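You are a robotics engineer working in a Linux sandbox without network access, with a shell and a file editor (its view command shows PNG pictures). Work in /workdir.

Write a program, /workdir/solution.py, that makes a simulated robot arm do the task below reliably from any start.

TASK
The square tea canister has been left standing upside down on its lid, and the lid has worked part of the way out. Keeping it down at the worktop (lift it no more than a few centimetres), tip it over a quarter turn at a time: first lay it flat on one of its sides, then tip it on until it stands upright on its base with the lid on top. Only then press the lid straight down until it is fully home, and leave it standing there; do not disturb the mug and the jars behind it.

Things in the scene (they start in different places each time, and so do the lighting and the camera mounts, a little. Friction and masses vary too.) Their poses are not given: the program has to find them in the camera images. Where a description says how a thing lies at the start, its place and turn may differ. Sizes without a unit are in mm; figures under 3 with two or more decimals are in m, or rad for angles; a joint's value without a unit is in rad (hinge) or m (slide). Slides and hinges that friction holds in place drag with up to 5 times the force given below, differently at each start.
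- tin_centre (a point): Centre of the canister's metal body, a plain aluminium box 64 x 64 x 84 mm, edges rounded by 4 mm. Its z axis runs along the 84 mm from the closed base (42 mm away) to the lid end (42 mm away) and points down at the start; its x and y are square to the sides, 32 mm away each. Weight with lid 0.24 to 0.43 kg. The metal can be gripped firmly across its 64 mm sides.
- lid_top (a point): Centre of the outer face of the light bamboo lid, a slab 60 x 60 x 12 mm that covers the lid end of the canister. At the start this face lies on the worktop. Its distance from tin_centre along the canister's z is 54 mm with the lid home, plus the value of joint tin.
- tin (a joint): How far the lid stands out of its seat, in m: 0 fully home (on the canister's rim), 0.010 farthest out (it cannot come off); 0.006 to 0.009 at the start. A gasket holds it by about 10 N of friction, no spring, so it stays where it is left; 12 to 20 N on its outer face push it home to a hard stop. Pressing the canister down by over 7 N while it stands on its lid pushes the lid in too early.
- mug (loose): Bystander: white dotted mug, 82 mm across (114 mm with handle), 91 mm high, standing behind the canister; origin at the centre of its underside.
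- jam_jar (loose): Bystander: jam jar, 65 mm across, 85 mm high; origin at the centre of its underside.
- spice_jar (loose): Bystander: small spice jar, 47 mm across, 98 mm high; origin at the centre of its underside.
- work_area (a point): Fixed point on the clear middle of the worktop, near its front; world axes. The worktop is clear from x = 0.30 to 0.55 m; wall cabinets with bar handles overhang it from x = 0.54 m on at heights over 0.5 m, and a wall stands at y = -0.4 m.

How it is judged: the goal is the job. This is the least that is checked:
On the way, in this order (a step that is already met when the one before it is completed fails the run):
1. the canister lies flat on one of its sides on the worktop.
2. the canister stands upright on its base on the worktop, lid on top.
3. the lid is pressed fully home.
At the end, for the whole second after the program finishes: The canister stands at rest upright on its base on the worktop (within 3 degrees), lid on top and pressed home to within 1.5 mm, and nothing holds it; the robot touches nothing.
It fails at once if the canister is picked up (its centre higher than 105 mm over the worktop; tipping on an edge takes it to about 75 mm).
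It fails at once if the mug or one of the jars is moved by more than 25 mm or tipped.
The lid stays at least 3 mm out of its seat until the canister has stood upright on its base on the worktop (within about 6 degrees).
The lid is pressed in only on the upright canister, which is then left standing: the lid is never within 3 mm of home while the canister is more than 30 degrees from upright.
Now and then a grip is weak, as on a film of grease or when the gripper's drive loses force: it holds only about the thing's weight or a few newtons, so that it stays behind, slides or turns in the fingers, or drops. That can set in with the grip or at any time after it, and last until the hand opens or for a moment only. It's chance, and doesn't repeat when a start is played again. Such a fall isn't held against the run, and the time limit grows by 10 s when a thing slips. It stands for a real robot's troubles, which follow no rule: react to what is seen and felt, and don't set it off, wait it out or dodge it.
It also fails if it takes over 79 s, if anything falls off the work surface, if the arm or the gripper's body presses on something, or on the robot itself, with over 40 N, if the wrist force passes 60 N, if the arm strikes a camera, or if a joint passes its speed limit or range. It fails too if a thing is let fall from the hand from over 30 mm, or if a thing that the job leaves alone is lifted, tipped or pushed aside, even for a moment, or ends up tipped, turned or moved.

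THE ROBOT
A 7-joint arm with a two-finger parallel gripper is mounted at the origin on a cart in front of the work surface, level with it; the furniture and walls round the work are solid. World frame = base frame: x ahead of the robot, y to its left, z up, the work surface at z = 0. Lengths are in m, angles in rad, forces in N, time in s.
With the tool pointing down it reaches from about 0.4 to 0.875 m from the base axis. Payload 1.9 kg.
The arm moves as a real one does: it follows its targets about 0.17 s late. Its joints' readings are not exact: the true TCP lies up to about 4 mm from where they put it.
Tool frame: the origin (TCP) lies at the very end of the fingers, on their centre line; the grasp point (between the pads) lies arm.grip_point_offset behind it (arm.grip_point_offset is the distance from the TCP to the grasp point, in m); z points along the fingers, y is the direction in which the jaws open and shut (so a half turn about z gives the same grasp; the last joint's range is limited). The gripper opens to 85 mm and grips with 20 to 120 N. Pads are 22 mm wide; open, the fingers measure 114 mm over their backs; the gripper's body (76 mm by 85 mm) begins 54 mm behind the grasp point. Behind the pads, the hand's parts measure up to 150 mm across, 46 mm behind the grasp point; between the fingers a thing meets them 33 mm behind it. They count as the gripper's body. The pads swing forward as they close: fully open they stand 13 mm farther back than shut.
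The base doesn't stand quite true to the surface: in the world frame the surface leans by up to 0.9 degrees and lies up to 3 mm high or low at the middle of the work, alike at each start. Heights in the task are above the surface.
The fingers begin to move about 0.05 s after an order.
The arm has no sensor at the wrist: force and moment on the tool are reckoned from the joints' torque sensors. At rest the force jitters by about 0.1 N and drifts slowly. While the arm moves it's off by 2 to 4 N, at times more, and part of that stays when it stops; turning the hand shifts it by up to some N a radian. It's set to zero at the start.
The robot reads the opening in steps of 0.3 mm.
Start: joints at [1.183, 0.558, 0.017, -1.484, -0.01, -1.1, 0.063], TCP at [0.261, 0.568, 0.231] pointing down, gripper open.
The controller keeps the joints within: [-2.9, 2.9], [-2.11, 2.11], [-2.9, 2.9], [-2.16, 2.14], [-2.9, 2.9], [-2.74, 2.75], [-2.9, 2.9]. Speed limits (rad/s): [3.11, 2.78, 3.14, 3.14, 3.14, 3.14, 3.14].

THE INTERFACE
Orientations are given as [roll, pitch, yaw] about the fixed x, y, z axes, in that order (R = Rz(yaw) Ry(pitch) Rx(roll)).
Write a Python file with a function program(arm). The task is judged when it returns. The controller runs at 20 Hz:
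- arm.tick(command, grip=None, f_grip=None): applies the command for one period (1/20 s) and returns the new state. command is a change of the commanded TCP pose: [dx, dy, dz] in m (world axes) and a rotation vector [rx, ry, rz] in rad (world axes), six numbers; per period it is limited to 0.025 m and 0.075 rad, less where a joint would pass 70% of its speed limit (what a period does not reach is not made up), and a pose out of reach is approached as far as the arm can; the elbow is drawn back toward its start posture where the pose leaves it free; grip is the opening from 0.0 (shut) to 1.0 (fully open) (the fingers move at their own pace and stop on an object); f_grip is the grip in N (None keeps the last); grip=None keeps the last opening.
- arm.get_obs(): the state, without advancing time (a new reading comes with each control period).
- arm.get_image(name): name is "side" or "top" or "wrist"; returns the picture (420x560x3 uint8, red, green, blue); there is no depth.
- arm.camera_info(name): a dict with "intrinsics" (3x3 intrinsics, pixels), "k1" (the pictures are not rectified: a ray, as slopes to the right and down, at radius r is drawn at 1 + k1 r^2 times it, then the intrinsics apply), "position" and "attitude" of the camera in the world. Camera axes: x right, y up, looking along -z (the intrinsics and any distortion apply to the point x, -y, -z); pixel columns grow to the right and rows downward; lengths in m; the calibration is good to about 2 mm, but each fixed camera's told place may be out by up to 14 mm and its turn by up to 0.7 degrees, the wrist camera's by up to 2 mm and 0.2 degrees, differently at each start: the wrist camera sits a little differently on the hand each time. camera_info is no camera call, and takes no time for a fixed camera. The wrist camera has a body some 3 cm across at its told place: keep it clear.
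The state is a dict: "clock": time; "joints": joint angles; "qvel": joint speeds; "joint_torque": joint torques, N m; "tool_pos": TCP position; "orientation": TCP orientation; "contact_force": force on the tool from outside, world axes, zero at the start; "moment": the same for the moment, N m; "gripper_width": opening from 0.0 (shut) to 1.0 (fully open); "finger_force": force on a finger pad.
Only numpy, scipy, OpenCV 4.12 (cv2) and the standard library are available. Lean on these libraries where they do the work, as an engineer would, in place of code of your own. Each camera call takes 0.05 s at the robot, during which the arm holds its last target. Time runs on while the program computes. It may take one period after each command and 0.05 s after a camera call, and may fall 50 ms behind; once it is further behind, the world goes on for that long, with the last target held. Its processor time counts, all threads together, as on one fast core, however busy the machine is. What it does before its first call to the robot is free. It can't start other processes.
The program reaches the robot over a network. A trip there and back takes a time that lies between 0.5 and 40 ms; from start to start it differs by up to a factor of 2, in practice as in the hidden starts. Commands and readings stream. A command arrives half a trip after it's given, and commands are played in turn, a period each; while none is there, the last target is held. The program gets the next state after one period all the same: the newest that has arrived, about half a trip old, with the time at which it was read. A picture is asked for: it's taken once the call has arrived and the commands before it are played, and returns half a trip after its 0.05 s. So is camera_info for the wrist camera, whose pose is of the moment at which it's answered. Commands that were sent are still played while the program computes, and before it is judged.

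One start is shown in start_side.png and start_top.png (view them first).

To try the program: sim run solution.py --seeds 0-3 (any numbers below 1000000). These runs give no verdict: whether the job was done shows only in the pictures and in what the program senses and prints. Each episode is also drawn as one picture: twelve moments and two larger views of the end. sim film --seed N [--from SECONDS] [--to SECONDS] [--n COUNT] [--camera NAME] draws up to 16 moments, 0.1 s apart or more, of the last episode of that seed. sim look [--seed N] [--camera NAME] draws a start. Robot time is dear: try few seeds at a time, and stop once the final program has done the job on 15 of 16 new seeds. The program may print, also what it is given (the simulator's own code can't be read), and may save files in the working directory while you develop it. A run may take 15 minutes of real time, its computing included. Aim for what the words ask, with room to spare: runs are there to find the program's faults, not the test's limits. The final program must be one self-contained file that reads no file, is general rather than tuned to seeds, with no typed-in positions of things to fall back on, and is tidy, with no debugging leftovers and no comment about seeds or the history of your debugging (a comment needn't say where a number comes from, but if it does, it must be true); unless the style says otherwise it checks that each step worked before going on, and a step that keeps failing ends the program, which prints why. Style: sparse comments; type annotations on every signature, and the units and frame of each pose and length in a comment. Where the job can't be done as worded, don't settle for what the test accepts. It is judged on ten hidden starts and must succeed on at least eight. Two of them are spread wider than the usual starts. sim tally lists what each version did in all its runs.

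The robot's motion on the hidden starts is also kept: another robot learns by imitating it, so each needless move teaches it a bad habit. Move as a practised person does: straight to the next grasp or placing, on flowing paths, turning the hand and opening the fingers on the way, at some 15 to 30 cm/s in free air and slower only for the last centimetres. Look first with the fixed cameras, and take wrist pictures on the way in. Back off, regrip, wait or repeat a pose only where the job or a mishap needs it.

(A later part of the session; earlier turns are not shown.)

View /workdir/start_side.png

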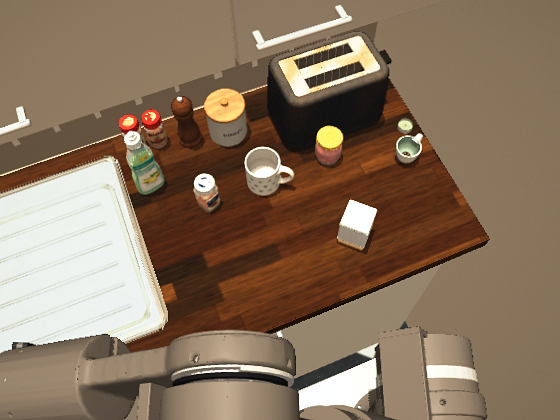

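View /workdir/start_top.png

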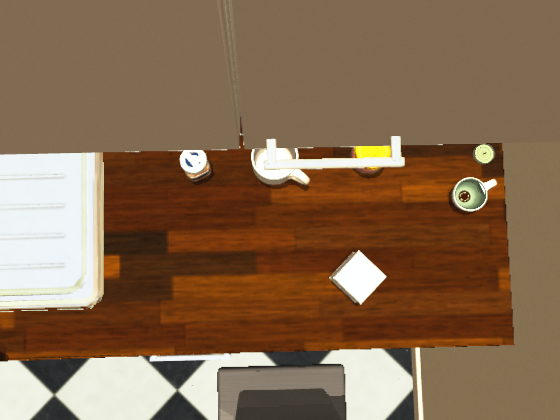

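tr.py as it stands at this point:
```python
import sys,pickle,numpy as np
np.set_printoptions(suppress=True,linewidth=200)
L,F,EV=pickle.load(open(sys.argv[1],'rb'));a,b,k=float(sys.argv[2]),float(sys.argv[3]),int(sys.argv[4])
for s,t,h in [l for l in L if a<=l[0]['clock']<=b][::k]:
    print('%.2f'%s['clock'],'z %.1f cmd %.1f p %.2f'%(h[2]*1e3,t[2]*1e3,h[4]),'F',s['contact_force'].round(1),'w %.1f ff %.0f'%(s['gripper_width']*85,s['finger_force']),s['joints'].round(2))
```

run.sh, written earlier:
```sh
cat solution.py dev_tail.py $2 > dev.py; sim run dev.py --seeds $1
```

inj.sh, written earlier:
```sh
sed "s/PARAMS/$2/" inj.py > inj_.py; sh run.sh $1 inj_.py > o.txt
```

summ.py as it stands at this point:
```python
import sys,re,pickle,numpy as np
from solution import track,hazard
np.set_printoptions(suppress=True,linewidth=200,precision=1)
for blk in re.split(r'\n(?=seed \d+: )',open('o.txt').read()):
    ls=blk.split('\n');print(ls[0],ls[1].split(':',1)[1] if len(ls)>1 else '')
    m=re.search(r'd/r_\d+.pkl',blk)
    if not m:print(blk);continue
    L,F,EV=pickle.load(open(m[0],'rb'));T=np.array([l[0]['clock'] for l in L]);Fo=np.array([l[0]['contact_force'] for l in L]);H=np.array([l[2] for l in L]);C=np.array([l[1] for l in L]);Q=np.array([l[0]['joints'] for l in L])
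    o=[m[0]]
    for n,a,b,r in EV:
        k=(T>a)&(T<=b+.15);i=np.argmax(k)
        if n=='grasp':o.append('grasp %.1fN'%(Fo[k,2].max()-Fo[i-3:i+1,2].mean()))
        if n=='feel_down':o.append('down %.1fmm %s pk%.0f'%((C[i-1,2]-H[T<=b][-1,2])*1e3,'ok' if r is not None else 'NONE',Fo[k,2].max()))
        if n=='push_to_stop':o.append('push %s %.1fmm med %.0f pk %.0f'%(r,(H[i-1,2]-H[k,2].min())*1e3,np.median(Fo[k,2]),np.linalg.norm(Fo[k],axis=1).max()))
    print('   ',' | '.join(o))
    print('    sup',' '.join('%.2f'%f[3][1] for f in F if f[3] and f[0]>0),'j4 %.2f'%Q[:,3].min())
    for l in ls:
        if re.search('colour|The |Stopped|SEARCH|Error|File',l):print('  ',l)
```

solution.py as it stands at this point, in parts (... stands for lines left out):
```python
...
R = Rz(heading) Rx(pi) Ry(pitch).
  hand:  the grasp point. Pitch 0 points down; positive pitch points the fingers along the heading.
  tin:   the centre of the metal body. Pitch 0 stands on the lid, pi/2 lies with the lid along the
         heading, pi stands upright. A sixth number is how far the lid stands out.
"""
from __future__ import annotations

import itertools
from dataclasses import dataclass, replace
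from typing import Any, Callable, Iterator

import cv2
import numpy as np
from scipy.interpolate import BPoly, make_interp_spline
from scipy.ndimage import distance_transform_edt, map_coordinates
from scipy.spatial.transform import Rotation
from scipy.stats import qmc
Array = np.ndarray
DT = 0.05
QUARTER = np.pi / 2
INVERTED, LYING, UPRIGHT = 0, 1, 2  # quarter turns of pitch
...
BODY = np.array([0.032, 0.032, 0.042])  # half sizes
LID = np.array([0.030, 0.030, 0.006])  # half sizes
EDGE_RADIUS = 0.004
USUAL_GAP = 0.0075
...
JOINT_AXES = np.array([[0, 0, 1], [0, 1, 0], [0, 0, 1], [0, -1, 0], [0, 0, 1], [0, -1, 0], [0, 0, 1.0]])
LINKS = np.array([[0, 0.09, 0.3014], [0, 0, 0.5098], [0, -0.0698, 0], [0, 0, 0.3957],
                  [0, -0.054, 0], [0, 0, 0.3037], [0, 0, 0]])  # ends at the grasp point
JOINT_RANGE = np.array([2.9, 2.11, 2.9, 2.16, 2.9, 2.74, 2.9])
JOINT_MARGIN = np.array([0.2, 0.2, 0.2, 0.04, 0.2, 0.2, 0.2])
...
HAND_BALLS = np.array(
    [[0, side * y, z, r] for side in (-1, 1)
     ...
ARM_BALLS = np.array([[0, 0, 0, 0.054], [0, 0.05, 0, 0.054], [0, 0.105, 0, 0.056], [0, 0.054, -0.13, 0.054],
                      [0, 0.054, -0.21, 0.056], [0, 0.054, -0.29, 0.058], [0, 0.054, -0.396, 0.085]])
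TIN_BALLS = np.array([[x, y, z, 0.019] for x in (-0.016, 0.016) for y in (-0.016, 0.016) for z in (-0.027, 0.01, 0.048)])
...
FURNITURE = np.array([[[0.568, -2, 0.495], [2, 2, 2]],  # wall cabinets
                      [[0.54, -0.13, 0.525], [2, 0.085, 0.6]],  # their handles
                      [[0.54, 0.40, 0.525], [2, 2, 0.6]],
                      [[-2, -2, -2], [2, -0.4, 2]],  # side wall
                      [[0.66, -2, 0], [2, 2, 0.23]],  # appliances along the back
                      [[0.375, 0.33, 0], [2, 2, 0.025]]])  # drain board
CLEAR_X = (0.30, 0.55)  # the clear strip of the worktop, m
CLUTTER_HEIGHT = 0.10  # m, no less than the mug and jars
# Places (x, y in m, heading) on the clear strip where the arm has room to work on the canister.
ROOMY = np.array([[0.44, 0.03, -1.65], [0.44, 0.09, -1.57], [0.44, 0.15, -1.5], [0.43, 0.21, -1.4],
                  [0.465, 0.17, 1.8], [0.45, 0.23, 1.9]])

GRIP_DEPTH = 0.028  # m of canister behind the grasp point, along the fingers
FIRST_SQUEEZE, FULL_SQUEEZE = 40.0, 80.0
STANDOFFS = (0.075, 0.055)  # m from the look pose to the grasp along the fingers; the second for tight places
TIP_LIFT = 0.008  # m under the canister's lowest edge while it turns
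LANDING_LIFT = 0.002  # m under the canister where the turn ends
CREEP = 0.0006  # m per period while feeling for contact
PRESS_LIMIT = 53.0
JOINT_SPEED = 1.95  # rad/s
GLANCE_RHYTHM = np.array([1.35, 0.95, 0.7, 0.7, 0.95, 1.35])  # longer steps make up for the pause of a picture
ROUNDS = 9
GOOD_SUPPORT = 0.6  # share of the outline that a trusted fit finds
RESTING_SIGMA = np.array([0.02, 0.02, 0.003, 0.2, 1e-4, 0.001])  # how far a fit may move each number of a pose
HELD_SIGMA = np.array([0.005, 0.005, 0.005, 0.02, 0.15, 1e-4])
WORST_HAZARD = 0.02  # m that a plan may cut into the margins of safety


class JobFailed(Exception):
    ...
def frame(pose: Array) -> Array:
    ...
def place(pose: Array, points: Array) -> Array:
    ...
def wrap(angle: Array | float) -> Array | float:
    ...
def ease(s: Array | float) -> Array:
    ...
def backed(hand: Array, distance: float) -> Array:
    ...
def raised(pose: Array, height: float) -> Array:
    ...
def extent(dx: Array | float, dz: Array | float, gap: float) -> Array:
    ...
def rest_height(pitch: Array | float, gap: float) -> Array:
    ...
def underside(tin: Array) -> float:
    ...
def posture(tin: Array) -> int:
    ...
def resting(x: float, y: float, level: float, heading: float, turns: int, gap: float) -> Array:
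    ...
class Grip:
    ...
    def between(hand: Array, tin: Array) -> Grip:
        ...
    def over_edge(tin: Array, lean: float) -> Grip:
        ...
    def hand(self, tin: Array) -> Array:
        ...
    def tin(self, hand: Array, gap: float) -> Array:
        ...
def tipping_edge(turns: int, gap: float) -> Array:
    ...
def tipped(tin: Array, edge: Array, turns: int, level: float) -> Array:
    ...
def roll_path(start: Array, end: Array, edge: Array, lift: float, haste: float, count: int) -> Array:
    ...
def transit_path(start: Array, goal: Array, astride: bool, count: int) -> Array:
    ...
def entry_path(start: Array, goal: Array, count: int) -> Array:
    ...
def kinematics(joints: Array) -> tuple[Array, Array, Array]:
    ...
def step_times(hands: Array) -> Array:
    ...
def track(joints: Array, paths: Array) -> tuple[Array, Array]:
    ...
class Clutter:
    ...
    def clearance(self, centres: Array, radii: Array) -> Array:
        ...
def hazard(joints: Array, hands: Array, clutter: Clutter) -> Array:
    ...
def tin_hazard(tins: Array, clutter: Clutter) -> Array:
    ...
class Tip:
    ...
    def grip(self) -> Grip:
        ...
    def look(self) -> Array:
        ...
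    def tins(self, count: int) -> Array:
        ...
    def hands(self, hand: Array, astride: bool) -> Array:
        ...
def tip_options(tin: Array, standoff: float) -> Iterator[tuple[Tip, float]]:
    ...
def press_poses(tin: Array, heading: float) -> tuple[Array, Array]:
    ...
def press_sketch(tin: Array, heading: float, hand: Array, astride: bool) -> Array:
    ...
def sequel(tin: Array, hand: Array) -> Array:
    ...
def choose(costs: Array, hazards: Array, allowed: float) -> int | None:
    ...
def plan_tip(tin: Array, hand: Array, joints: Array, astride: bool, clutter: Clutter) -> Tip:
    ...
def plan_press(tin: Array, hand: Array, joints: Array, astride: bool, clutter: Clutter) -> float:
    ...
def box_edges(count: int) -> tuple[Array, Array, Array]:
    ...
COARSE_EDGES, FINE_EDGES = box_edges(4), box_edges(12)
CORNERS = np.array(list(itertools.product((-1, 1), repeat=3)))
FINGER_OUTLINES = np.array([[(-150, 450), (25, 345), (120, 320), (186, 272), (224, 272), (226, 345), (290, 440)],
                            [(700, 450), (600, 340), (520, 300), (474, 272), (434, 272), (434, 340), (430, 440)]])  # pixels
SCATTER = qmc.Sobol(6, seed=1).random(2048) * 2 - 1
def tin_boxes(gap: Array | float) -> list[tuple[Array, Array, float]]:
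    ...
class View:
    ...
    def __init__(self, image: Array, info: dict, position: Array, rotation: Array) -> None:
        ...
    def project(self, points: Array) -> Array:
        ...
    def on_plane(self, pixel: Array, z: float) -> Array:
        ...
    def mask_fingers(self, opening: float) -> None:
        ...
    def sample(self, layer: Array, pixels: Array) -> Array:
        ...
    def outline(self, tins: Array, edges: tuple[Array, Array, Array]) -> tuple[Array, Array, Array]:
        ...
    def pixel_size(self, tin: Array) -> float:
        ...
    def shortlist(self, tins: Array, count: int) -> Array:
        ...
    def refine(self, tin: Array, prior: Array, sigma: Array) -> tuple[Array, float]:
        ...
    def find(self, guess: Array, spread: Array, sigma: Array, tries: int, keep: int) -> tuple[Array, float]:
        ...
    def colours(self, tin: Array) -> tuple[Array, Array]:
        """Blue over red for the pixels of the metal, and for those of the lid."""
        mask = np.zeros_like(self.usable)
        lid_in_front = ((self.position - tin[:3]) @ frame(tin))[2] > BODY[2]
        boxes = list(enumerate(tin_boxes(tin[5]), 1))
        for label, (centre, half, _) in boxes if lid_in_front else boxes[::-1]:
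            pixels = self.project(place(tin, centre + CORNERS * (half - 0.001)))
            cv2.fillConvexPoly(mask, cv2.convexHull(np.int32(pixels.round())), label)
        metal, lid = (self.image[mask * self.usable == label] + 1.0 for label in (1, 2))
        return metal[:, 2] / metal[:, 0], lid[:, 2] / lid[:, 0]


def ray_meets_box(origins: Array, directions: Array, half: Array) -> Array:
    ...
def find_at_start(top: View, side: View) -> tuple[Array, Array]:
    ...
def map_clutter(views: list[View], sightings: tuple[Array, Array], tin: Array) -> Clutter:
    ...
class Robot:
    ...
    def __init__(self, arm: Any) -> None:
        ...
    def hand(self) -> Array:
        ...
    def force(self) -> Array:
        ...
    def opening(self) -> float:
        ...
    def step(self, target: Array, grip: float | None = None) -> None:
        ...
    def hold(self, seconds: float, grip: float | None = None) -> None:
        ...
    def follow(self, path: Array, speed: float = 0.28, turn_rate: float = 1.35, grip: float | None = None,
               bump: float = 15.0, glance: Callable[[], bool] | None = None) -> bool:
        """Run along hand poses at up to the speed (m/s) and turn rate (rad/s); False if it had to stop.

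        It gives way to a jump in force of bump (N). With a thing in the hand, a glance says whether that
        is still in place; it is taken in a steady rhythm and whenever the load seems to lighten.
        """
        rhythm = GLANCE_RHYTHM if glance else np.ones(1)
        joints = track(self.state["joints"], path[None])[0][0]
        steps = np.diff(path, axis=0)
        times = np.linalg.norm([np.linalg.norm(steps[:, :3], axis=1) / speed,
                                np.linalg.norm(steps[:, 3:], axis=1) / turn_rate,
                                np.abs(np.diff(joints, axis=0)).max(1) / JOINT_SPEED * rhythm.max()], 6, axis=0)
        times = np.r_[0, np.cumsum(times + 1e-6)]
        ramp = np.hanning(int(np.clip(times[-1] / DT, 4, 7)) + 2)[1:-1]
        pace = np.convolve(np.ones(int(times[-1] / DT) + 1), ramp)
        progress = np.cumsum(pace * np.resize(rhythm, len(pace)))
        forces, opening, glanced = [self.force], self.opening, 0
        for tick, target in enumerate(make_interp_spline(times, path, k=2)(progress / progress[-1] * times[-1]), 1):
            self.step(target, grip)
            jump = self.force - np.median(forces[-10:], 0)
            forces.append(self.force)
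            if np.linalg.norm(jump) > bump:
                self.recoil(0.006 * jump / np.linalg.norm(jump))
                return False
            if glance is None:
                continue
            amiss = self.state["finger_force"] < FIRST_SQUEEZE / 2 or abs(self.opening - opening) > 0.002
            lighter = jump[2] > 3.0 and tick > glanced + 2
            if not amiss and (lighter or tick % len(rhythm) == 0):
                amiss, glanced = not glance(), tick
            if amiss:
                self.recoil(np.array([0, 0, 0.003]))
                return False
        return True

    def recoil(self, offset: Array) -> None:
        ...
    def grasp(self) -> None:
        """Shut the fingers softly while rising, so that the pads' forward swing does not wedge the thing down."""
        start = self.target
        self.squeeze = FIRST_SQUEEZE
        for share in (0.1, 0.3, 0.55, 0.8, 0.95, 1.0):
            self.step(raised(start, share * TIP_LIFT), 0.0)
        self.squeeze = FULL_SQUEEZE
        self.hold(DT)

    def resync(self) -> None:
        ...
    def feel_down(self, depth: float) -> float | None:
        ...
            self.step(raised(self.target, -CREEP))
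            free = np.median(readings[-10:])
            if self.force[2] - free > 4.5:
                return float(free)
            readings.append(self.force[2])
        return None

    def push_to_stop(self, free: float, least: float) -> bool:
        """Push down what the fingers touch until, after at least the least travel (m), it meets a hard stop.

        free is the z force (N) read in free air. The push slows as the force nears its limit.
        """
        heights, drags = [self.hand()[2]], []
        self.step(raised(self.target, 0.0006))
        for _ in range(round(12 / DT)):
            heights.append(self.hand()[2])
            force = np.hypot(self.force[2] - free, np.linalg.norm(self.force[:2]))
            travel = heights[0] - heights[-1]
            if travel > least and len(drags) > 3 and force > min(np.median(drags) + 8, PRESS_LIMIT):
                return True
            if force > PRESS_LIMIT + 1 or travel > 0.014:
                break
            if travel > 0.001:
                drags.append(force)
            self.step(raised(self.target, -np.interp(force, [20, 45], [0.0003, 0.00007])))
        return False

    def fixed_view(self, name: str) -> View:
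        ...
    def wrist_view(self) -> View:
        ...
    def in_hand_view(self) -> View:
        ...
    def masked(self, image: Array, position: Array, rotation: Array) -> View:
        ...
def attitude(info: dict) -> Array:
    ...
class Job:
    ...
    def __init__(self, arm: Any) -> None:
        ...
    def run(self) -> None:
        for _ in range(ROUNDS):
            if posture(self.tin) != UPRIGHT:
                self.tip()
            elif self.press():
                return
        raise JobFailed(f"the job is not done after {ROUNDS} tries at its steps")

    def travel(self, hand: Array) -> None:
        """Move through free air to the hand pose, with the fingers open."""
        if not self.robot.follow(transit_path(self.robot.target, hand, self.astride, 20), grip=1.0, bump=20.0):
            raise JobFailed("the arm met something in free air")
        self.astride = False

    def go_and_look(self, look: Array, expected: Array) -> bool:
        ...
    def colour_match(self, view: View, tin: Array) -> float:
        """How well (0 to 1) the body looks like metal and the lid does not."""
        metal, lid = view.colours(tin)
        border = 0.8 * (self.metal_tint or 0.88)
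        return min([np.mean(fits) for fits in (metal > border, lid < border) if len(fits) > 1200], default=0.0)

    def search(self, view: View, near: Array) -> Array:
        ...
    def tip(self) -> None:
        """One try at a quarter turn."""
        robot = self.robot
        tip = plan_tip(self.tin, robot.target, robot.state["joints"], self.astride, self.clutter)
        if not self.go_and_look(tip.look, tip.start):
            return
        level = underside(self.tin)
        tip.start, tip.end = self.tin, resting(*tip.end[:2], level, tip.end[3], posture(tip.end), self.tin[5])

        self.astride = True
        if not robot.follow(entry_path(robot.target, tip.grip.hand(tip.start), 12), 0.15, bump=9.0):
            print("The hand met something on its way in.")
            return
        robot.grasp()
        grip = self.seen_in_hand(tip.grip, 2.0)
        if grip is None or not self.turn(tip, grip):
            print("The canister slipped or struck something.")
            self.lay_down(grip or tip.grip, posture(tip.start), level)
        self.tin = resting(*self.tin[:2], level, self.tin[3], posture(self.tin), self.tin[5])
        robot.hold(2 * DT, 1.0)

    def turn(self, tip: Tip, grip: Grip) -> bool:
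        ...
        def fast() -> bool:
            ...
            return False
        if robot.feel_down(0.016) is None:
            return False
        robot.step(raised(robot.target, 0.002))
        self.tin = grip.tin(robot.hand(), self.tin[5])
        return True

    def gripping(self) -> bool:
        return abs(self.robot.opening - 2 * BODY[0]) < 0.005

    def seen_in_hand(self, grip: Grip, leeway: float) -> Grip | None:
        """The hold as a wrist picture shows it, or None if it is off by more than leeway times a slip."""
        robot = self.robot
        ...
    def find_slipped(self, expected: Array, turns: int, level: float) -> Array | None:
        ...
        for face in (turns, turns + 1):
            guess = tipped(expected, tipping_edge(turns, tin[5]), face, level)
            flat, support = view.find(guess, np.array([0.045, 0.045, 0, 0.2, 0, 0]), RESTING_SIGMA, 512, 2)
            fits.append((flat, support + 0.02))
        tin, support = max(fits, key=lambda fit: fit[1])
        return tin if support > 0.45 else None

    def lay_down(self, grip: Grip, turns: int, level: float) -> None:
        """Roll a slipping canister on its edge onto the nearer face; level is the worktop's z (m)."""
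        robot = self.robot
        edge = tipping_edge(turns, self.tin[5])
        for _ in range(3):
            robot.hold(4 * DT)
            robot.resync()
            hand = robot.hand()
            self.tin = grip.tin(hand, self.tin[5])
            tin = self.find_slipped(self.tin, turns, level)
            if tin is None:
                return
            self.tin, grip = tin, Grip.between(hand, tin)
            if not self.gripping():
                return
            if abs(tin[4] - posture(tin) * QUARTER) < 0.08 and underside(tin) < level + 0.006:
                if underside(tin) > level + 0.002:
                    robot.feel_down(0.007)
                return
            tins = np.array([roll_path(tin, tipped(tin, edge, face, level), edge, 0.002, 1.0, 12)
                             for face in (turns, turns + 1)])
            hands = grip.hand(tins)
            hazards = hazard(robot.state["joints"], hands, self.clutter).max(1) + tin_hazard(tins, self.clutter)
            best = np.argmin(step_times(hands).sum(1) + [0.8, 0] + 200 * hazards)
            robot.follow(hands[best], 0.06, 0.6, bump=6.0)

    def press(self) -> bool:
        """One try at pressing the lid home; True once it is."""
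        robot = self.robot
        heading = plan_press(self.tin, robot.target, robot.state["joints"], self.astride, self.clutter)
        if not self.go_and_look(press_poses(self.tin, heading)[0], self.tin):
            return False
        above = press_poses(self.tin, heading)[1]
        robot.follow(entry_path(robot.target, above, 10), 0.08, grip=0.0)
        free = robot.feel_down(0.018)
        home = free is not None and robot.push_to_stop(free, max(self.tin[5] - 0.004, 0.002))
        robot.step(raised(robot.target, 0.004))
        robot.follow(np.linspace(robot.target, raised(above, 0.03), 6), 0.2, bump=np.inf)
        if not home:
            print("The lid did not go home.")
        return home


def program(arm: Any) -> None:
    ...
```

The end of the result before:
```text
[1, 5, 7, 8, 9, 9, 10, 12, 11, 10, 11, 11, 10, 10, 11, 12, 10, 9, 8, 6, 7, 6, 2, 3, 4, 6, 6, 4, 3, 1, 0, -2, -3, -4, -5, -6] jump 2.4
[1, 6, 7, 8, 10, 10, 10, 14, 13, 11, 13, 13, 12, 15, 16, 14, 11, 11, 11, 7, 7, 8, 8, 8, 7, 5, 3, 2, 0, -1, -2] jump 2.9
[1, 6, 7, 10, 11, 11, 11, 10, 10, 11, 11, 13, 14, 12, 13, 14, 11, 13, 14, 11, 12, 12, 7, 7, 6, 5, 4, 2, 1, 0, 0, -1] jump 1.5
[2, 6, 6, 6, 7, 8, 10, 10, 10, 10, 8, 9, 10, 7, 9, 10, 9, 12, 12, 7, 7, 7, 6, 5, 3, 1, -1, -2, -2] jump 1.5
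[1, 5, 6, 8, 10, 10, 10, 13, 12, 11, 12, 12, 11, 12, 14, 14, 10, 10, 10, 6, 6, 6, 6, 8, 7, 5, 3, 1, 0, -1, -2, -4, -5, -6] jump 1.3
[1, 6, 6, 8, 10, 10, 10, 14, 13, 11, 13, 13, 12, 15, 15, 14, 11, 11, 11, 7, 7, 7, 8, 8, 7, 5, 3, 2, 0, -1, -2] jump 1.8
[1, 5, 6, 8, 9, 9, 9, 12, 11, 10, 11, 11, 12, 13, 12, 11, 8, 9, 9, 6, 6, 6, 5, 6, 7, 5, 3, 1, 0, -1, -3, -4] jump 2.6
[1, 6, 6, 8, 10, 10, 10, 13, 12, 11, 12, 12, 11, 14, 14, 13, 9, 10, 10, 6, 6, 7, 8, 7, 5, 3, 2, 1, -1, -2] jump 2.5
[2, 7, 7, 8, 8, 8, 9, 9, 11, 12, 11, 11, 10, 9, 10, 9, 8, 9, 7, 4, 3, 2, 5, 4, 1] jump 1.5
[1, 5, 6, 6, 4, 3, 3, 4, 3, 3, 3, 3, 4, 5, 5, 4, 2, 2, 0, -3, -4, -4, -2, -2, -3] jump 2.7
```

```bash
cd /workdir; python3 - <<'E'
s=open('solution.py').read()
s=s.replace("TIP_LIFT = 0.008  #","GRASP_LIFT = 0.007  # m that the hand rises as the fingers shut\nTIP_LIFT = 0.005  #").replace("share * TIP_LIFT","share * GRASP_LIFT")
a=s.index('        level = underside(self.tin)\n        tip.start');b=s.index('    def gripping(')
s=s[:a]+'''        tip.start = self.tin
        level, turns = underside(self.tin), posture(self.tin)
        self.astride = True
        if not robot.follow(entry_path(robot.target, tip.grip.hand(tip.start), 12), 0.15, bump=9.0):
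            print("The hand met something on its way in.")
            return

        robot.grasp()
        grip = self.seen_in_hand(tip.grip, 2.0)
        if grip is not None:
            level = underside(grip.tin(robot.hand(), self.tin[5])) - 0.001  # it has only just left the worktop
            tip.start = grip.tin(robot.target, self.tin[5])
            tip.end = resting(tip.end[0], tip.end[1], level, tip.end[3], turns + 1, self.tin[5])
        if grip is None or not self.turn(tip, grip):
            print("The canister slipped or struck something; setting it down to grasp it anew.")
            self.lay_down(grip or tip.grip, turns, level)
        self.tin = resting(self.tin[0], self.tin[1], level, self.tin[3], posture(self.tin), self.tin[5])
        robot.hold(2 * DT, 1.0)

    def turn(self, tip: Tip, grip: Grip) -> bool:
        """Turn the held canister over its edge and set it down; False if it did not stay fast in the fingers."""
        robot = self.robot

        def fast() -> bool:
            return self.seen_in_hand(grip, 1.0) is not None

        if not robot.follow(grip.hand(tip.tins(24)), 0.22, 1.0, bump=9.0, glance=fast):
            return False
        if robot.feel_down(0.016) is None:
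            return False
        robot.step(raised(robot.target, 0.002))
        self.tin = grip.tin(robot.hand(), self.tin[5])
        return True

'''+s[b:]
s=s.replace("import dataclass, replace","import dataclass")
open('solution.py','w').write(s)
E
sed -i 's/grip=0.752/grip=0.746/' inj.py
for a in "5 {1:(30,999),2:(14,18)}" "6 {1:(26,29),2:(34,999),3:(22,999)}" ; do set -- $a; sh inj.sh $1 "$2"; grep -v 'sup [01]\.[0-9]* d .*cpu 0.0[0-3]' o.txt | cut -c1-130; cp o.txt o$1.txt; python3 summ.py | sed -n 2p; done
```

```text
seed 5: ran (22.94 s, 0.25 s of it while the program computed)
  peaks (forces smoothed over 0.04 s; joint_speed as a share of its limit): {'wrist_N': 28.12, 'joint_speed': 0.54}
  printed:
    d/r_19108225.pkl
    follow 0.00-1.58 True [ 0.362  0.298  0.14   1.948 -0.7  ] w 85.1
      fit t=1.58 sup 0.99 d [ 2.1 -7.6 -2.3  1.8 -0.  -0.1] cpu 0.072
      colour 0.86 tint 0.853448275862069 level -0.0022 [ 0.3858  0.2356  0.0592  1.9787 -0.      0.0074]
    follow 1.58-2.52 True [ 0.381  0.246  0.08   1.979 -0.7  ] w 85.1
    grasp 2.52-2.88 None [ 0.381  0.246  0.087  1.979 -0.7  ] w 62.8
    LOOSE 4.2333
    follow 2.88-5.33 True [0.458 0.207 0.038 1.9   0.906] w 63.6
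    feel_down 5.33-5.72 -3.1728992184867613 [0.458 0.207 0.034 1.9   0.906] w 63.6
    follow 5.88-7.38 True [ 0.429  0.296  0.109  1.897 -0.58 ] w 85.1
      fit t=7.38 sup 0.91 d [ 1.3 -3.8  1.6  0.1 -0.   0.6] cpu 0.063
      colour 0.92 tint 0.853448275862069 level -0.0022 [0.4527 0.2263 0.0298 1.8988 1.5708 0.008 ]
    follow 7.38-8.32 True [ 0.443  0.253  0.048  1.899 -0.58 ] w 85.1
    grasp 8.32-8.67 None [ 0.443  0.253  0.055  1.899 -0.58 ] w 62.3
    LOOSE 9.025
    follow 8.67-9.29 False [ 0.445  0.251  0.068  1.906 -0.332] w 63.3
    The canister slipped or struck something; setting it down to grasp it anew.
      fit t=9.49 sup 1.00 d [ 0.  -0.1 -0.1 -0.3 -0.2  0. ] cpu 0.268
      fit t=9.49 sup 0.53 d [  4.3 -16.3   5.5  -0.4  -0.    0.5] cpu 0.092
      fit t=9.49 sup 0.25 d [ 32.4 -14.7  -0.2   4.5  -0.    0. ] cpu 0.076
    follow 9.49-10.03 False [ 0.445  0.25   0.071  1.904 -0.332] w 62.3
      fit t=10.23 sup 1.00 d [ 0.6 -1.4  1.1 -0.1 -2.3 -0. ] cpu 0.252
      fit t=10.23 sup 0.64 d [  3.1 -11.4   5.7  -0.9   0.   -0.1] cpu 0.088
      fit t=10.23 sup 0.38 d [ 6.7 -7.  -0.3 -2.1  0.   0. ] cpu 0.088
    follow 10.23-10.98 True [ 0.438  0.263  0.052  1.904 -0.515] w 62.3
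      fit t=11.18 sup 1.00 d [ 0.1 -0.  -0.2  0.   0.5 -0. ] cpu 0.256
      fit t=11.18 sup 1.00 d [ 0.3 -0.9  4.1 -0.2  0.  -0. ] cpu 0.088
      fit t=11.18 sup 0.31 d [ 20.3 -20.2  -0.2   1.4  -0.    0. ] cpu 0.088
    feel_down 11.18-11.93 None [ 0.438  0.263  0.045  1.904 -0.515] w 62.3
    follow 12.03-12.53 True [ 0.425  0.299  0.108  1.9   -0.58 ] w 85.1
      fit t=12.53 sup 0.95 d [ 2.2  3.2  3.9  0.4 -0.   0.6] cpu 0.068
      colour 0.98 tint 0.853448275862069 level -0.0009 [0.4493 0.236  0.0311 1.9082 1.5708 0.0086]
    follow 12.53-13.43 True [ 0.44   0.263  0.05   1.908 -0.58 ] w 85.1
    grasp 13.43-13.78 None [ 0.44   0.263  0.057  1.908 -0.58 ] w 62.0
    follow 13.78-16.23 True [0.456 0.206 0.07  1.9   1.022] w 62.0
    feel_down 16.23-16.82 -3.490077611626698 [0.456 0.206 0.063 1.9   1.022] w 62.0
    follow 16.98-17.98 True [0.448 0.229 0.152 1.9   0.15 ] w 85.1
      fit t=17.98 sup 0.95 d [-0.3 -2.9  0.8 -0.7 -0.   0. ] cpu 0.040
      colour 0.88 tint 0.853448275862069 level -0.0048 [0.4472 0.2293 0.0372 1.884  3.1416 0.0086]
    follow 17.98-18.77 True [0.447 0.229 0.124 1.9   0.   ] w 0.0
    feel_down 18.77-19.62 2.0996656692518023 [0.447 0.229 0.114 1.9   0.   ] w 0.0
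    push_to_stop 19.62-21.12 True [0.447 0.229 0.106 1.9   0.   ] w 0.0
    follow 21.17-21.57 True [0.447 0.229 0.154 1.9   0.   ] w 0.0
seed 5 drawn, picture: /workdir/pics/film_45_5.png
1 run
    d/r_19108225.pkl | grasp -0.8N | down -0.5mm ok pk17 | grasp 2.9N | down -0.3mm NONE pk2 | grasp 2.7N | down 0.1mm ok pk17 | down 3.7mm ok pk14 | push True 8.7mm med 14 pk 31
seed 6: ran (33.55 s, 1.03 s of it while the program computed)
  peaks (forces smoothed over 0.04 s; joint_speed as a share of its limit): {'wrist_N': 30.19, 'joint_speed': 0.57}
  printed:
    d/r_19167562.pkl
    follow 0.00-2.19 True [ 0.551  0.201  0.14   1.071 -0.7  ] w 85.1
      fit t=2.19 sup 0.99 d [-5.6 -5.   1.3 -2.  -0.  -0.3] cpu 0.076
      colour 0.86 tint 0.8461538461538461 level 0.0016 [0.5172 0.1438 0.0628 1.036  0.     0.0072]
    follow 2.19-3.13 True [ 0.523  0.153  0.084  1.036 -0.7  ] w 85.1
    grasp 3.13-3.48 None [ 0.523  0.153  0.091  1.036 -0.7  ] w 62.8
    LOOSE 4.5833
    follow 3.48-6.32 True [0.457 0.207 0.045 1.9   0.881] w 62.8
    feel_down 6.32-6.97 -2.1372332139102452 [0.457 0.207 0.038 1.9   0.881] w 62.8
    follow 7.12-8.47 True [ 0.431  0.286  0.115  1.9   -0.45 ] w 85.1
      fit t=8.47 sup 0.94 d [ 0.  -1.8  0.1 -0.3 -0.   0.3] cpu 0.068
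      colour 0.95 tint 0.8461538461538461 level -0.0003 [0.4499 0.2289 0.0317 1.8949 1.5708 0.0074]
    follow 8.47-9.41 True [ 0.442  0.254  0.048  1.895 -0.45 ] w 85.1
    grasp 9.41-9.76 None [ 0.442  0.254  0.055  1.895 -0.45 ] w 62.3
    LOOSE 11.3917
    follow 9.76-11.59 False [0.457 0.183 0.09  1.839 0.679] w 63.3
    The canister slipped or struck something; setting it down to grasp it anew.
      fit t=11.79 sup 1.00 d [ 0.2  0.1 -0.2 -0.   0.2 -0. ] cpu 0.616
      fit t=11.79 sup 0.34 d [  6.1 -36.8   0.   -0.4  -0.   -0. ] cpu 0.064
      fit t=11.79 sup 0.39 d [-5.  40.3  0.5 14.3 -0.   0.1] cpu 0.056
    follow 11.79-14.30 True [ 0.433  0.259  0.051  1.833 -0.432] w 63.3
      fit t=14.50 sup 1.00 d [-0.2  0.1  0.3 -0.1 -0.1  0. ] cpu 0.732
      fit t=14.50 sup 1.00 d [-0.2 -0.4  6.8 -0.2  0.  -0. ] cpu 0.052
      fit t=14.50 sup 0.50 d [ 7.   5.6 -0.4 -0.5  0.   0. ] cpu 0.052
    follow 14.50-14.97 True [ 0.434  0.267  0.051  1.839 -0.416] w 63.3
      fit t=15.17 sup 1.00 d [-0.   0.1  0.  -0.1  0.5  0. ] cpu 0.316
      fit t=15.17 sup 1.00 d [-0.2  0.4  2.4 -0.1  0.   0. ] cpu 0.088
      fit t=15.17 sup 0.48 d [ 3.7 10.5 -0.2  0.3  0.   0. ] cpu 0.080
    feel_down 15.17-15.68 1.3422228148841882 [ 0.434  0.267  0.047  1.839 -0.416] w 63.3
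    follow 15.78-16.28 True [ 0.428  0.296  0.113  1.838 -0.45 ] w 85.1
      fit t=16.28 sup 0.98 d [ 2.1  2.6  3.5  0.3 -0.   0.5] cpu 0.059
      colour 0.98 tint 0.8461538461538461 level 0.0005 [0.4452 0.2423 0.0325 1.8428 1.5708 0.008 ]
    follow 16.28-17.18 True [ 0.438  0.268  0.049  1.843 -0.45 ] w 85.1
    grasp 17.18-17.53 None [ 0.438  0.268  0.056  1.843 -0.45 ] w 62.3
    LOOSE 18.4333
    follow 17.53-18.63 False [0.441 0.254 0.08  1.851 0.133] w 63.3
    The canister slipped or struck something; setting it down to grasp it anew.
      fit t=18.83 sup 1.00 d [-0.1 -0.3  0.5 -0.4 -0.1  0. ] cpu 0.248
      fit t=18.83 sup 0.40 d [  3.9 -17.3  -0.2  -0.3  -0.   -0.4] cpu 0.088
      fit t=18.83 sup 0.52 d [-4.9  3.2 -0.  -0.   0.   0. ] cpu 0.080
    follow 18.83-19.52 False [ 0.44   0.254  0.079  1.834 -0.002] w 63.3
      fit t=19.73 sup 1.00 d [ 0.4 -0.6  0.3  0.  -1.2 -0. ] cpu 0.228
      fit t=19.73 sup 0.52 d [  3.2 -17.    0.   -0.7  -0.   -0.1] cpu 0.088
      fit t=19.73 sup 0.50 d [-6.   6.  -0.  -0.7  0.   0. ] cpu 0.084
    follow 19.73-20.93 True [ 0.432  0.281  0.05   1.839 -0.416] w 63.3
      fit t=21.12 sup 1.00 d [-0.  -0.  -0.1 -0.   0.1 -0. ] cpu 0.240
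      fit t=21.12 sup 1.00 d [ 0.  -0.5  6.7 -0.1  0.  -0. ] cpu 0.084
      fit t=21.12 sup 0.57 d [-5.9  6.  -0.1 -0.9  0.   0. ] cpu 0.080
    follow 21.12-21.54 True [ 0.433  0.276  0.05   1.834 -0.404] w 63.3
    follow 21.64-22.14 True [ 0.425  0.308  0.112  1.834 -0.45 ] w 85.1
      fit t=22.14 sup 0.97 d [ 0.7  1.6  2.9  2.2 -0.   0.5] cpu 0.060
      colour 0.98 tint 0.8461538461538461 level -0.0005 [0.4412 0.2524 0.0315 1.8727 1.5708 0.0085]
    follow 22.14-23.04 True [ 0.433  0.278  0.048  1.873 -0.45 ] w 85.1
    grasp 23.04-23.39 None [ 0.433  0.278  0.055  1.873 -0.45 ] w 62.3
    follow 23.39-25.85 True [0.455 0.195 0.071 1.834 1.128] w 62.3
    feel_down 25.85-26.45 -1.0578388044031541 [0.455 0.195 0.064 1.834 1.128] w 62.3
    follow 26.60-28.05 True [0.45  0.214 0.154 1.134 0.15 ] w 85.1
      fit t=28.05 sup 0.98 d [-1.2 -2.4 -1.3  0.5 -0.  -0.3] cpu 0.059
      colour 0.54 tint 0.8461538461538461 level -0.0045 [0.4503 0.2138 0.0375 1.8417 3.1416 0.0082]
      SEARCH [0.45  0.214 0.037 1.834 3.142 0.008] 0.7359808009999993
    follow 28.05-28.73 True [0.449 0.211 0.152 1.134 0.15 ] w 85.1
      fit t=28.73 sup 0.99 d [ 0.8  0.2  0.7  0.4 -0.  -0. ] cpu 0.076
      colour 0.58 tint 0.8461538461538461 level -0.0042 [0.451  0.2138 0.0378 1.8407 3.1416 0.0081]
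    follow 28.73-29.53 True [0.451 0.214 0.124 1.134 0.   ] w 0.0
    feel_down 29.53-30.23 1.877382872228434 [0.451 0.214 0.116 1.134 0.   ] w 0.0
    push_to_stop 30.23-31.73 True [0.451 0.214 0.107 1.134 0.   ] w 0.0
    follow 31.78-32.18 True [0.451 0.214 0.154 1.134 0.   ] w 0.0
seed 6 drawn, picture: /workdir/pics/film_46_6.png
1 run
    d/r_19167562.pkl | grasp 3.3N | down 4.3mm ok pk19 | grasp 3.6N | down 1.9mm ok pk23 | grasp 5.1N | grasp 4.9N | down 3.1mm ok pk19 | down 4.2mm ok pk13 | push True 8.1mm med 14 pk 32
```

```bash
cd /workdir; cat > t10.py <<'E'
import pickle,numpy as np,glob,cv2
from solution import *
out=[]
for f in sorted(glob.glob('d/r_*'))[2:]:
    L,F,EV=pickle.load(open(f,'rb'))
    for t,d,g,r in F:
        if r is None or t==0 or [l for l in L if l[0]['clock']<=t][-1][0]['gripper_width']<.95:continue
        v=View(d['image'],d,d['position'],d['axes']*[1,-1,-1]);v.usable=d['usable'];m,l=v.colours(r[0])
        print(posture(r[0]),len(m),len(l),np.percentile(m,[10,25,50]).round(2),np.percentile(l,[50,75,90]).round(2))
        if posture(r[0])==2:
            im=d['image'][...,::-1].copy();p,n,s=v.outline(r[0][None],FINE_EDGES)
            for u in p[s]:cv2.circle(im,tuple(u.round().astype(int)),0,(0,255,0),-1)
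            out.append(cv2.resize(im[130:350,200:420],None,fx=2,fy=2))
cv2.imwrite('pics/a.png',np.vstack([np.hstack(out[:4]),np.hstack(out[-4:])]))
E
python3 t10.py | sort
```

View /workdir/pics/a.png

```text
0 16380 1678 [0.82 0.83 0.84] [0.48 0.49 0.83]
0 16695 1658 [0.84 0.84 0.85] [0.5  0.52 0.84]
0 16746 1612 [0.84 0.84 0.85] [0.5  0.52 0.84]
0 18759 766 [0.81 0.82 0.85] [0.48 0.49 0.53]
0 18822 1820 [0.83 0.84 0.85] [0.48 0.49 0.85]
0 18883 1732 [0.83 0.84 0.85] [0.48 0.49 0.79]
0 19084 1313 [0.81 0.82 0.83] [0.51 0.53 0.59]
0 19390 1293 [0.8  0.81 0.83] [0.48 0.49 0.56]
0 19396 1252 [0.8  0.81 0.83] [0.48 0.49 0.51]
0 19596 1249 [0.82 0.83 0.84] [0.51 0.52 0.54]
0 22768 1884 [0.8  0.8  0.81] [0.48 0.49 0.57]
0 24325 1803 [0.83 0.84 0.85] [0.48 0.49 0.51]
1 10333 10129 [0.84 0.94 0.98] [0.52 0.53 0.66]
1 11599 8479 [0.82 0.91 0.99] [0.49 0.5  0.55]
1 11965 12249 [0.84 0.92 0.97] [0.51 0.53 0.56]
1 12644 8948 [0.86 0.94 0.96] [0.49 0.55 0.63]
1 12791 9437 [0.87 0.94 0.96] [0.49 0.52 0.6 ]
1 14269 11145 [0.86 0.92 0.95] [0.49 0.5  0.59]
1 14321 7407 [0.81 0.81 0.82] [0.48 0.48 0.49]
1 15347 12132 [0.85 0.91 0.95] [0.48 0.49 0.51]
1 9528 9834 [0.83 0.86 0.89] [0.51 0.52 0.56]
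1 9529 9880 [0.82 0.83 0.9 ] [0.48 0.49 0.5 ]
1 9807 9880 [0.84 0.92 0.95] [0.51 0.52 0.57]
2 1333 12937 [0.66 0.78 0.83] [0.49 0.5  0.5 ]
2 1429 13661 [0.55 0.8  0.84] [0.65 0.67 0.69]
2 1443 12654 [0.76 0.77 0.79] [0.48 0.52 0.72]
2 1679 12656 [0.73 0.74 0.76] [0.54 0.56 0.59]
2 1733 12655 [0.58 0.75 0.83] [0.51 0.52 0.52]
2 1736 12534 [0.62 0.79 0.82] [0.52 0.54 0.55]
2 1751 12773 [0.57 0.77 0.84] [0.67 0.72 0.74]
2 1800 12490 [0.59 0.77 0.82] [0.56 0.58 0.6 ]
2 1914 13233 [0.72 0.83 0.84] [0.61 0.72 0.74]
```

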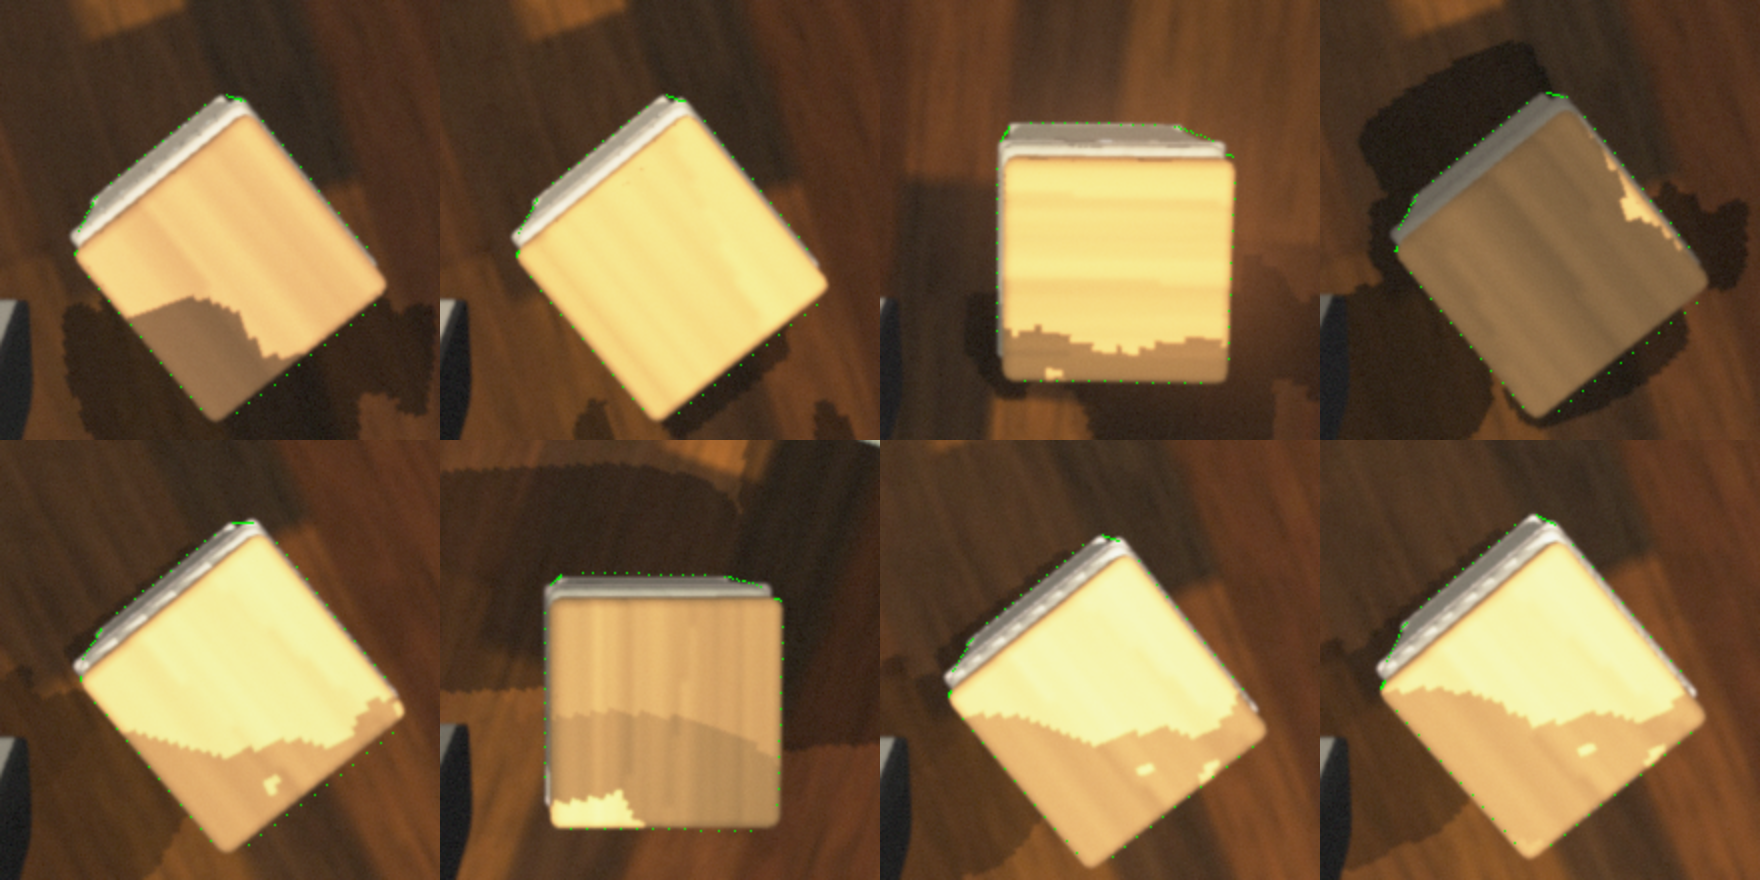

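```bash
cd /workdir; python3 - <<'E'
s=open('solution.py').read()
s=s.replace('''        metal, lid = (self.image[mask * self.usable == label] + 1.0 for label in (1, 2))
        return metal[:, 2] / metal[:, 0], lid[:, 2] / lid[:, 0]
''','''        red, blue = self.image[..., 0] + 1.0, self.image[..., 2] + 1.0
        tint = blue / red / (1 + 0.22 * np.clip((red - 215) / 30, 0, 1))  # overexposure bleaches colours
        return tint[mask * self.usable == 1], tint[mask * self.usable == 2]
''').replace("len(fits) > 1200","len(fits) > 2500")
s=s.replace("TIP_LIFT = 0.005","TIP_LIFT = 0.006").replace("LANDING_LIFT = 0.002","LANDING_LIFT = 0.003")
s=s.replace('''            amiss = self.state["finger_force"] < FIRST_SQUEEZE / 2 or abs(self.opening - opening) > 0.002
            lighter = jump[2] > 3.0 and tick > glanced + 2
            if not amiss and (lighter or tick % len(rhythm) == 0):
''','''            amiss = abs(self.opening - opening) > 0.002
            doubtful = jump[2] > 3.0 or self.state["finger_force"] < FIRST_SQUEEZE / 2
            if not amiss and (tick % len(rhythm) == 0 or doubtful and tick > glanced + 1):
''').replace("whenever the load seems to lighten","whenever the load or the grip seems to lessen")
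s=s.replace("self.lay_down(grip or tip.grip, turns, level)","self.lay_down(tip, grip or tip.grip, level)")
s=s.replace("def lay_down(self, grip: Grip, turns: int, level: float)","def lay_down(self, tip: Tip, grip: Grip, level: float)")
s=s.replace('''        robot = self.robot
        edge = tipping_edge(turns''','''        robot, turns = self.robot, posture(tip.start)
        edge = tipping_edge(turns''')
s=s.replace('''            tins = np.array([roll_path(tin, tipped(tin, edge, face, level), edge, 0.002, 1.0, 12)
                             for face in (turns, turns + 1)])
''','''            ends = tipped(tin, edge, turns, level), tipped(tin, edge, turns + 1, level), tip.end
            tins = np.array([roll_path(tin, end, edge, 0.003, 1.0, 12) for end in ends])
''').replace("[0.8, 0] + 200","[0.8, 0, 0.4] + 200").replace("0.06, 0.6, bump=6.0","0.08, 0.6, bump=7.0")
s=s.replace("def push_to_stop(self, free: float, least: float)","def push_to_stop(self, free: float)").replace("until, after at least the least travel (m), it meets a hard stop.","until it has slid some way and meets a hard stop.").replace("travel > least","travel > 0.002").replace("travel > 0.001:","travel > 0.0008:").replace(", max(self.tin[5] - 0.004, 0.002))",")")
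a=s.index('        for _ in range(ROUNDS)');b=s.index('    def travel(')
s=s[:a]+'''        tries = dict.fromkeys(STEPS, 0)
        while True:
            turns = posture(self.tin)
            name, limit = STEPS[turns]
            tries[turns] += 1
            if tries[turns] > limit:
                raise JobFailed(f"{name} failed {limit} times")
            if turns != UPRIGHT:
                self.tip()
            elif self.press():
                return

'''+s[b:]
s=s.replace("ROUNDS = 9\n",'''STEPS = {INVERTED: ("laying the canister on its side", 5), LYING: ("standing the canister up", 5),
         UPRIGHT: ("pressing the lid home", 3)}  # and how many tries each gets
''')
s=s.replace('''        self.tin = resting(self.tin[0], self.tin[1], level, self.tin[3], posture(self.tin), self.tin[5])
''','''        turns = int(np.clip(posture(self.tin), INVERTED, UPRIGHT))
        self.tin = resting(self.tin[0], self.tin[1], level, self.tin[3], turns, self.tin[5])
''')
open('solution.py','w').write(s)
E
python3 t10.py | sort | awk 'NR%3==0 || /^2/'
cat > dbl.py <<'E'

_op=Job.press
def _p(self):
    _op(self);_op(self);return True
Job.press=_p
E
sh run.sh 7 dbl.py > o.txt; python3 summ.py; f=$(grep -o 'd/r_.*pkl' o.txt); tail -12 o.txt|cut -c1-100; python3 tr.py $f 20.5 30 2 | cut -c1-60
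```

```text
0 16746 1612 [0.8  0.81 0.84] [0.5  0.52 0.84]
0 18883 1732 [0.79 0.8  0.84] [0.48 0.49 0.79]
0 19396 1252 [0.8  0.81 0.82] [0.48 0.49 0.51]
0 24325 1803 [0.81 0.82 0.84] [0.48 0.49 0.51]
1 11965 12249 [0.77 0.79 0.8 ] [0.51 0.52 0.53]
1 14269 11145 [0.83 0.84 0.85] [0.49 0.5  0.53]
1 9528 9834 [0.75 0.75 0.75] [0.5  0.51 0.52]
2 1333 12937 [0.66 0.78 0.83] [0.48 0.49 0.49]
2 1429 13661 [0.54 0.78 0.83] [0.53 0.55 0.57]
2 1443 12654 [0.74 0.76 0.78] [0.46 0.47 0.6 ]
2 1679 12656 [0.72 0.73 0.75] [0.45 0.47 0.48]
2 1733 12655 [0.58 0.75 0.83] [0.51 0.51 0.52]
2 1736 12534 [0.62 0.74 0.78] [0.45 0.46 0.51]
2 1751 12773 [0.55 0.77 0.84] [0.55 0.59 0.6 ]
2 1800 12490 [0.59 0.73 0.77] [0.46 0.47 0.49]
2 1914 13233 [0.7  0.8  0.84] [0.51 0.59 0.6 ]
seed 7: ran (21.09 s, 0.34 s of it while the program computed)  {'wrist_N': 55.76, 'joint_speed': 0.56}
    d/r_19318414.pkl | grasp -0.1N | down 2.6mm ok pk21 | grasp 8.1N | down 4.6mm ok pk15 | down 4.9mm ok pk12 | push True 6.7mm med 13 pk 29 | down 8.7mm ok pk33 | push False 0.4mm med 47 pk 57
    sup 0.99 1.00 1.00 1.00 1.00 1.00 1.00 0.82 0.95 1.00 1.00 0.98 0.98 0.98 0.98 0.73 0.84 0.81 j4 -2.09
         colour 1.00 tint 0.8308823529411765 level -0.0016 [ 0.4352  0.2672  0.059   1.5149 -0.      0.0066]
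         colour 0.96 tint 0.8308823529411765 level -0.0011 [0.451  0.2268 0.0309 1.9036 1.5708 0.007 ]
         colour 1.00 tint 0.8308823529411765 level -0.0037 [0.4493 0.2292 0.0383 1.8996 3.1416 0.0068]
         colour 0.99 tint 0.8308823529411765 level -0.0062 [0.4492 0.2284 0.0358 1.9054 3.1416 0.0065]
       The lid did not go home.
    push_to_stop 14.93-16.08 True [0.449 0.229 0.109 1.899 0.   ] w 0.0
    follow 16.13-16.53 True [0.449 0.229 0.153 1.899 0.   ] w 0.0
    follow 16.53-16.83 True [0.45  0.226 0.152 1.899 0.15 ] w 34.3
      fit t=16.83 sup 0.81 d [-0.1 -0.9 -2.5  0.3 -0.  -0.3] cpu 0.060
      colour 0.99 tint 0.8308823529411765 level -0.0062 [0.4492 0.2284 0.0358 1.9054 3.1416 0.0065]
    follow 16.83-17.62 True [0.449 0.228 0.12  1.899 0.   ] w 0.0
    feel_down 17.62-18.62 1.6144443027299173 [0.449 0.228 0.108 1.899 0.   ] w 0.0
    push_to_stop 18.62-19.32 False [0.449 0.228 0.107 1.899 0.   ] w 0.0
    follow 19.38-19.73 True [0.449 0.228 0.15  1.899 0.   ] w 0.0
    The lid did not go home.
seed 7 drawn, picture: /workdir/pics/film_47_7.png
1 run
```

```bash
cd /workdir; sed -i 's/PRESS_LIMIT = 53.0/PRESS_LIMIT = 51.0/' solution.py; sed -i "s/if re.search('colour|The /if re.search('colour 0.[0-7]|The /" summ.py; sh run.sh 100-111 > o.txt; python3 summ.py
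```

```text
seed 100: ran (19.62 s, 0.41 s of it while the program computed)  {'wrist_N': 27.81, 'joint_speed': 0.56}
    d/r_19394706.pkl | grasp 0.5N | down 9.2mm ok pk16 | grasp 7.3N | down 5.1mm ok pk15 | down 4.3mm ok pk14 | push True 8.0mm med 14 pk 31
    sup 0.96 0.99 0.99 1.00 1.00 1.00 1.00 0.73 0.71 0.91 1.00 1.00 0.98 0.98 0.98 0.96 0.73 0.91 j4 -2.05
seed 101: ran (18.58 s, 0.16 s of it while the program computed)  {'wrist_N': 27.6, 'joint_speed': 0.56}
    d/r_19394802.pkl | grasp 1.3N | down 6.4mm ok pk15 | grasp 8.1N | down 5.8mm ok pk12 | down 5.1mm ok pk14 | push True 7.0mm med 14 pk 31
    sup 0.99 0.95 0.97 0.99 1.00 1.00 1.00 0.96 0.93 1.00 1.00 0.98 0.98 0.98 0.98 0.75 0.94 j4 -2.00
seed 102: ran (18.37 s, 0.17 s of it while the program computed)  {'wrist_N': 28.28, 'joint_speed': 0.56}
    d/r_19394775.pkl | grasp 4.3N | down -0.3mm ok pk6 | grasp 6.6N | down 0.6mm ok pk14 | down 1.0mm ok pk13 | push True 8.0mm med 13 pk 30
    sup 0.98 0.84 0.85 1.00 1.00 1.00 1.00 1.00 0.75 0.94 1.00 1.00 1.00 1.00 1.00 0.95 0.59 0.99 j4 -2.08
seed 103: ran (19.71 s, 0.16 s of it while the program computed)  {'wrist_N': 31.04, 'joint_speed': 0.55}
    d/r_19394857.pkl | grasp 0.5N | down 6.4mm ok pk13 | grasp 11.5N | down 5.1mm ok pk11 | down 5.9mm ok pk13 | push True 6.7mm med 13 pk 33
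    sup 1.00 0.93 0.91 1.00 1.00 1.00 1.00 1.00 0.99 1.00 1.00 1.00 1.00 1.00 1.00 1.00 0.90 j4 -2.09
seed 104: ran (20.44 s, 0.13 s of it while the program computed)  {'wrist_N': 28.95, 'joint_speed': 0.55}
    d/r_19450622.pkl | grasp 0.1N | down 6.1mm ok pk12 | grasp 10.2N | down 4.1mm ok pk10 | down 6.3mm ok pk12 | push True 8.9mm med 12 pk 30
    sup 1.00 1.00 1.00 1.00 1.00 1.00 1.00 1.00 1.00 1.00 1.00 1.00 1.00 1.00 1.00 1.00 1.00 0.87 j4 -2.14
seed 105: ran (18.42 s, 0.11 s of it while the program computed)  {'wrist_N': 28.84, 'joint_speed': 0.55}
    d/r_19450624.pkl | grasp 3.2N | down 3.9mm ok pk11 | grasp 5.2N | down 4.4mm ok pk11 | down 4.9mm ok pk13 | push True 6.8mm med 13 pk 32
    sup 0.90 1.00 1.00 1.00 1.00 1.00 1.00 1.00 0.68 0.94 1.00 1.00 0.98 0.98 0.98 0.98 0.72 0.95 j4 -2.09
seed 106: ran (20.04 s, 0.1 s of it while the program computed)  {'wrist_N': 30.75, 'joint_speed': 0.57}
    d/r_19456285.pkl | grasp 6.4N | down 6.1mm ok pk7 | grasp 10.1N | down 3.2mm ok pk9 | down 7.0mm ok pk14 | push True 8.9mm med 14 pk 33
    sup 1.00 1.00 1.00 1.00 1.00 1.00 1.00 1.00 0.99 1.00 1.00 1.00 1.00 1.00 1.00 1.00 0.86 j4 -2.09
seed 107: ran (20.11 s, 0.09 s of it while the program computed)  {'wrist_N': 27.62, 'joint_speed': 0.53}
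    d/r_19477174.pkl | grasp 5.4N | down 3.2mm ok pk8 | grasp 11.8N | down 2.4mm ok pk9 | down 5.8mm ok pk14 | push True 7.2mm med 13 pk 29
    sup 0.99 0.91 0.96 0.97 1.00 1.00 1.00 1.00 1.00 1.00 1.00 1.00 1.00 1.00 1.00 1.00 1.00 1.00 0.88 j4 -2.12
seed 108: ran (19.27 s, 0.1 s of it while the program computed)  {'wrist_N': 27.07, 'joint_speed': 0.55}
    d/r_19498201.pkl | grasp 0.9N | down 8.0mm ok pk12 | grasp 9.4N | down 6.6mm ok pk15 | down 3.1mm ok pk13 | push True 6.7mm med 13 pk 29
    sup 0.98 1.00 1.00 1.00 1.00 1.00 1.00 0.69 0.68 0.96 0.98 0.98 0.98 0.98 1.00 0.98 0.71 0.86 j4 -2.07
seed 109: ran (18.53 s, 0.17 s of it while the program computed)  {'wrist_N': 28.16, 'joint_speed': 0.56}
    d/r_19504970.pkl | grasp 2.5N | down 2.5mm ok pk22 | grasp 3.6N | down 3.0mm ok pk15 | down 3.2mm ok pk12 | push True 7.8mm med 12 pk 30
    sup 0.99 1.00 1.00 1.00 1.00 1.00 1.00 1.00 0.75 0.96 1.00 1.00 1.00 1.00 0.81 0.59 0.49 0.99 j4 -2.11
seed 110: ran (19.72 s, 0.21 s of it while the program computed)  {'wrist_N': 30.35, 'joint_speed': 0.57}
    d/r_19513485.pkl | grasp 2.4N | down 5.6mm ok pk9 | grasp 12.0N | down 5.1mm ok pk9 | down 7.6mm ok pk14 | push True 6.9mm med 13 pk 33
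    sup 1.00 1.00 0.88 1.00 1.00 1.00 1.00 1.00 0.99 1.00 1.00 1.00 1.00 1.00 1.00 1.00 0.89 j4 -2.09
seed 111: ran (20.35 s, 0.1 s of it while the program computed)  {'wrist_N': 29.58, 'joint_speed': 0.56}
    d/r_19521402.pkl | grasp 2.8N | down 4.5mm ok pk11 | grasp 10.7N | down 4.0mm ok pk10 | down 6.4mm ok pk13 | push True 8.1mm med 12 pk 32
    sup 0.77 1.00 1.00 1.00 1.00 1.00 1.00 1.00 1.00 1.00 1.00 1.00 1.00 1.00 1.00 1.00 1.00 0.89 j4 -2.09
```

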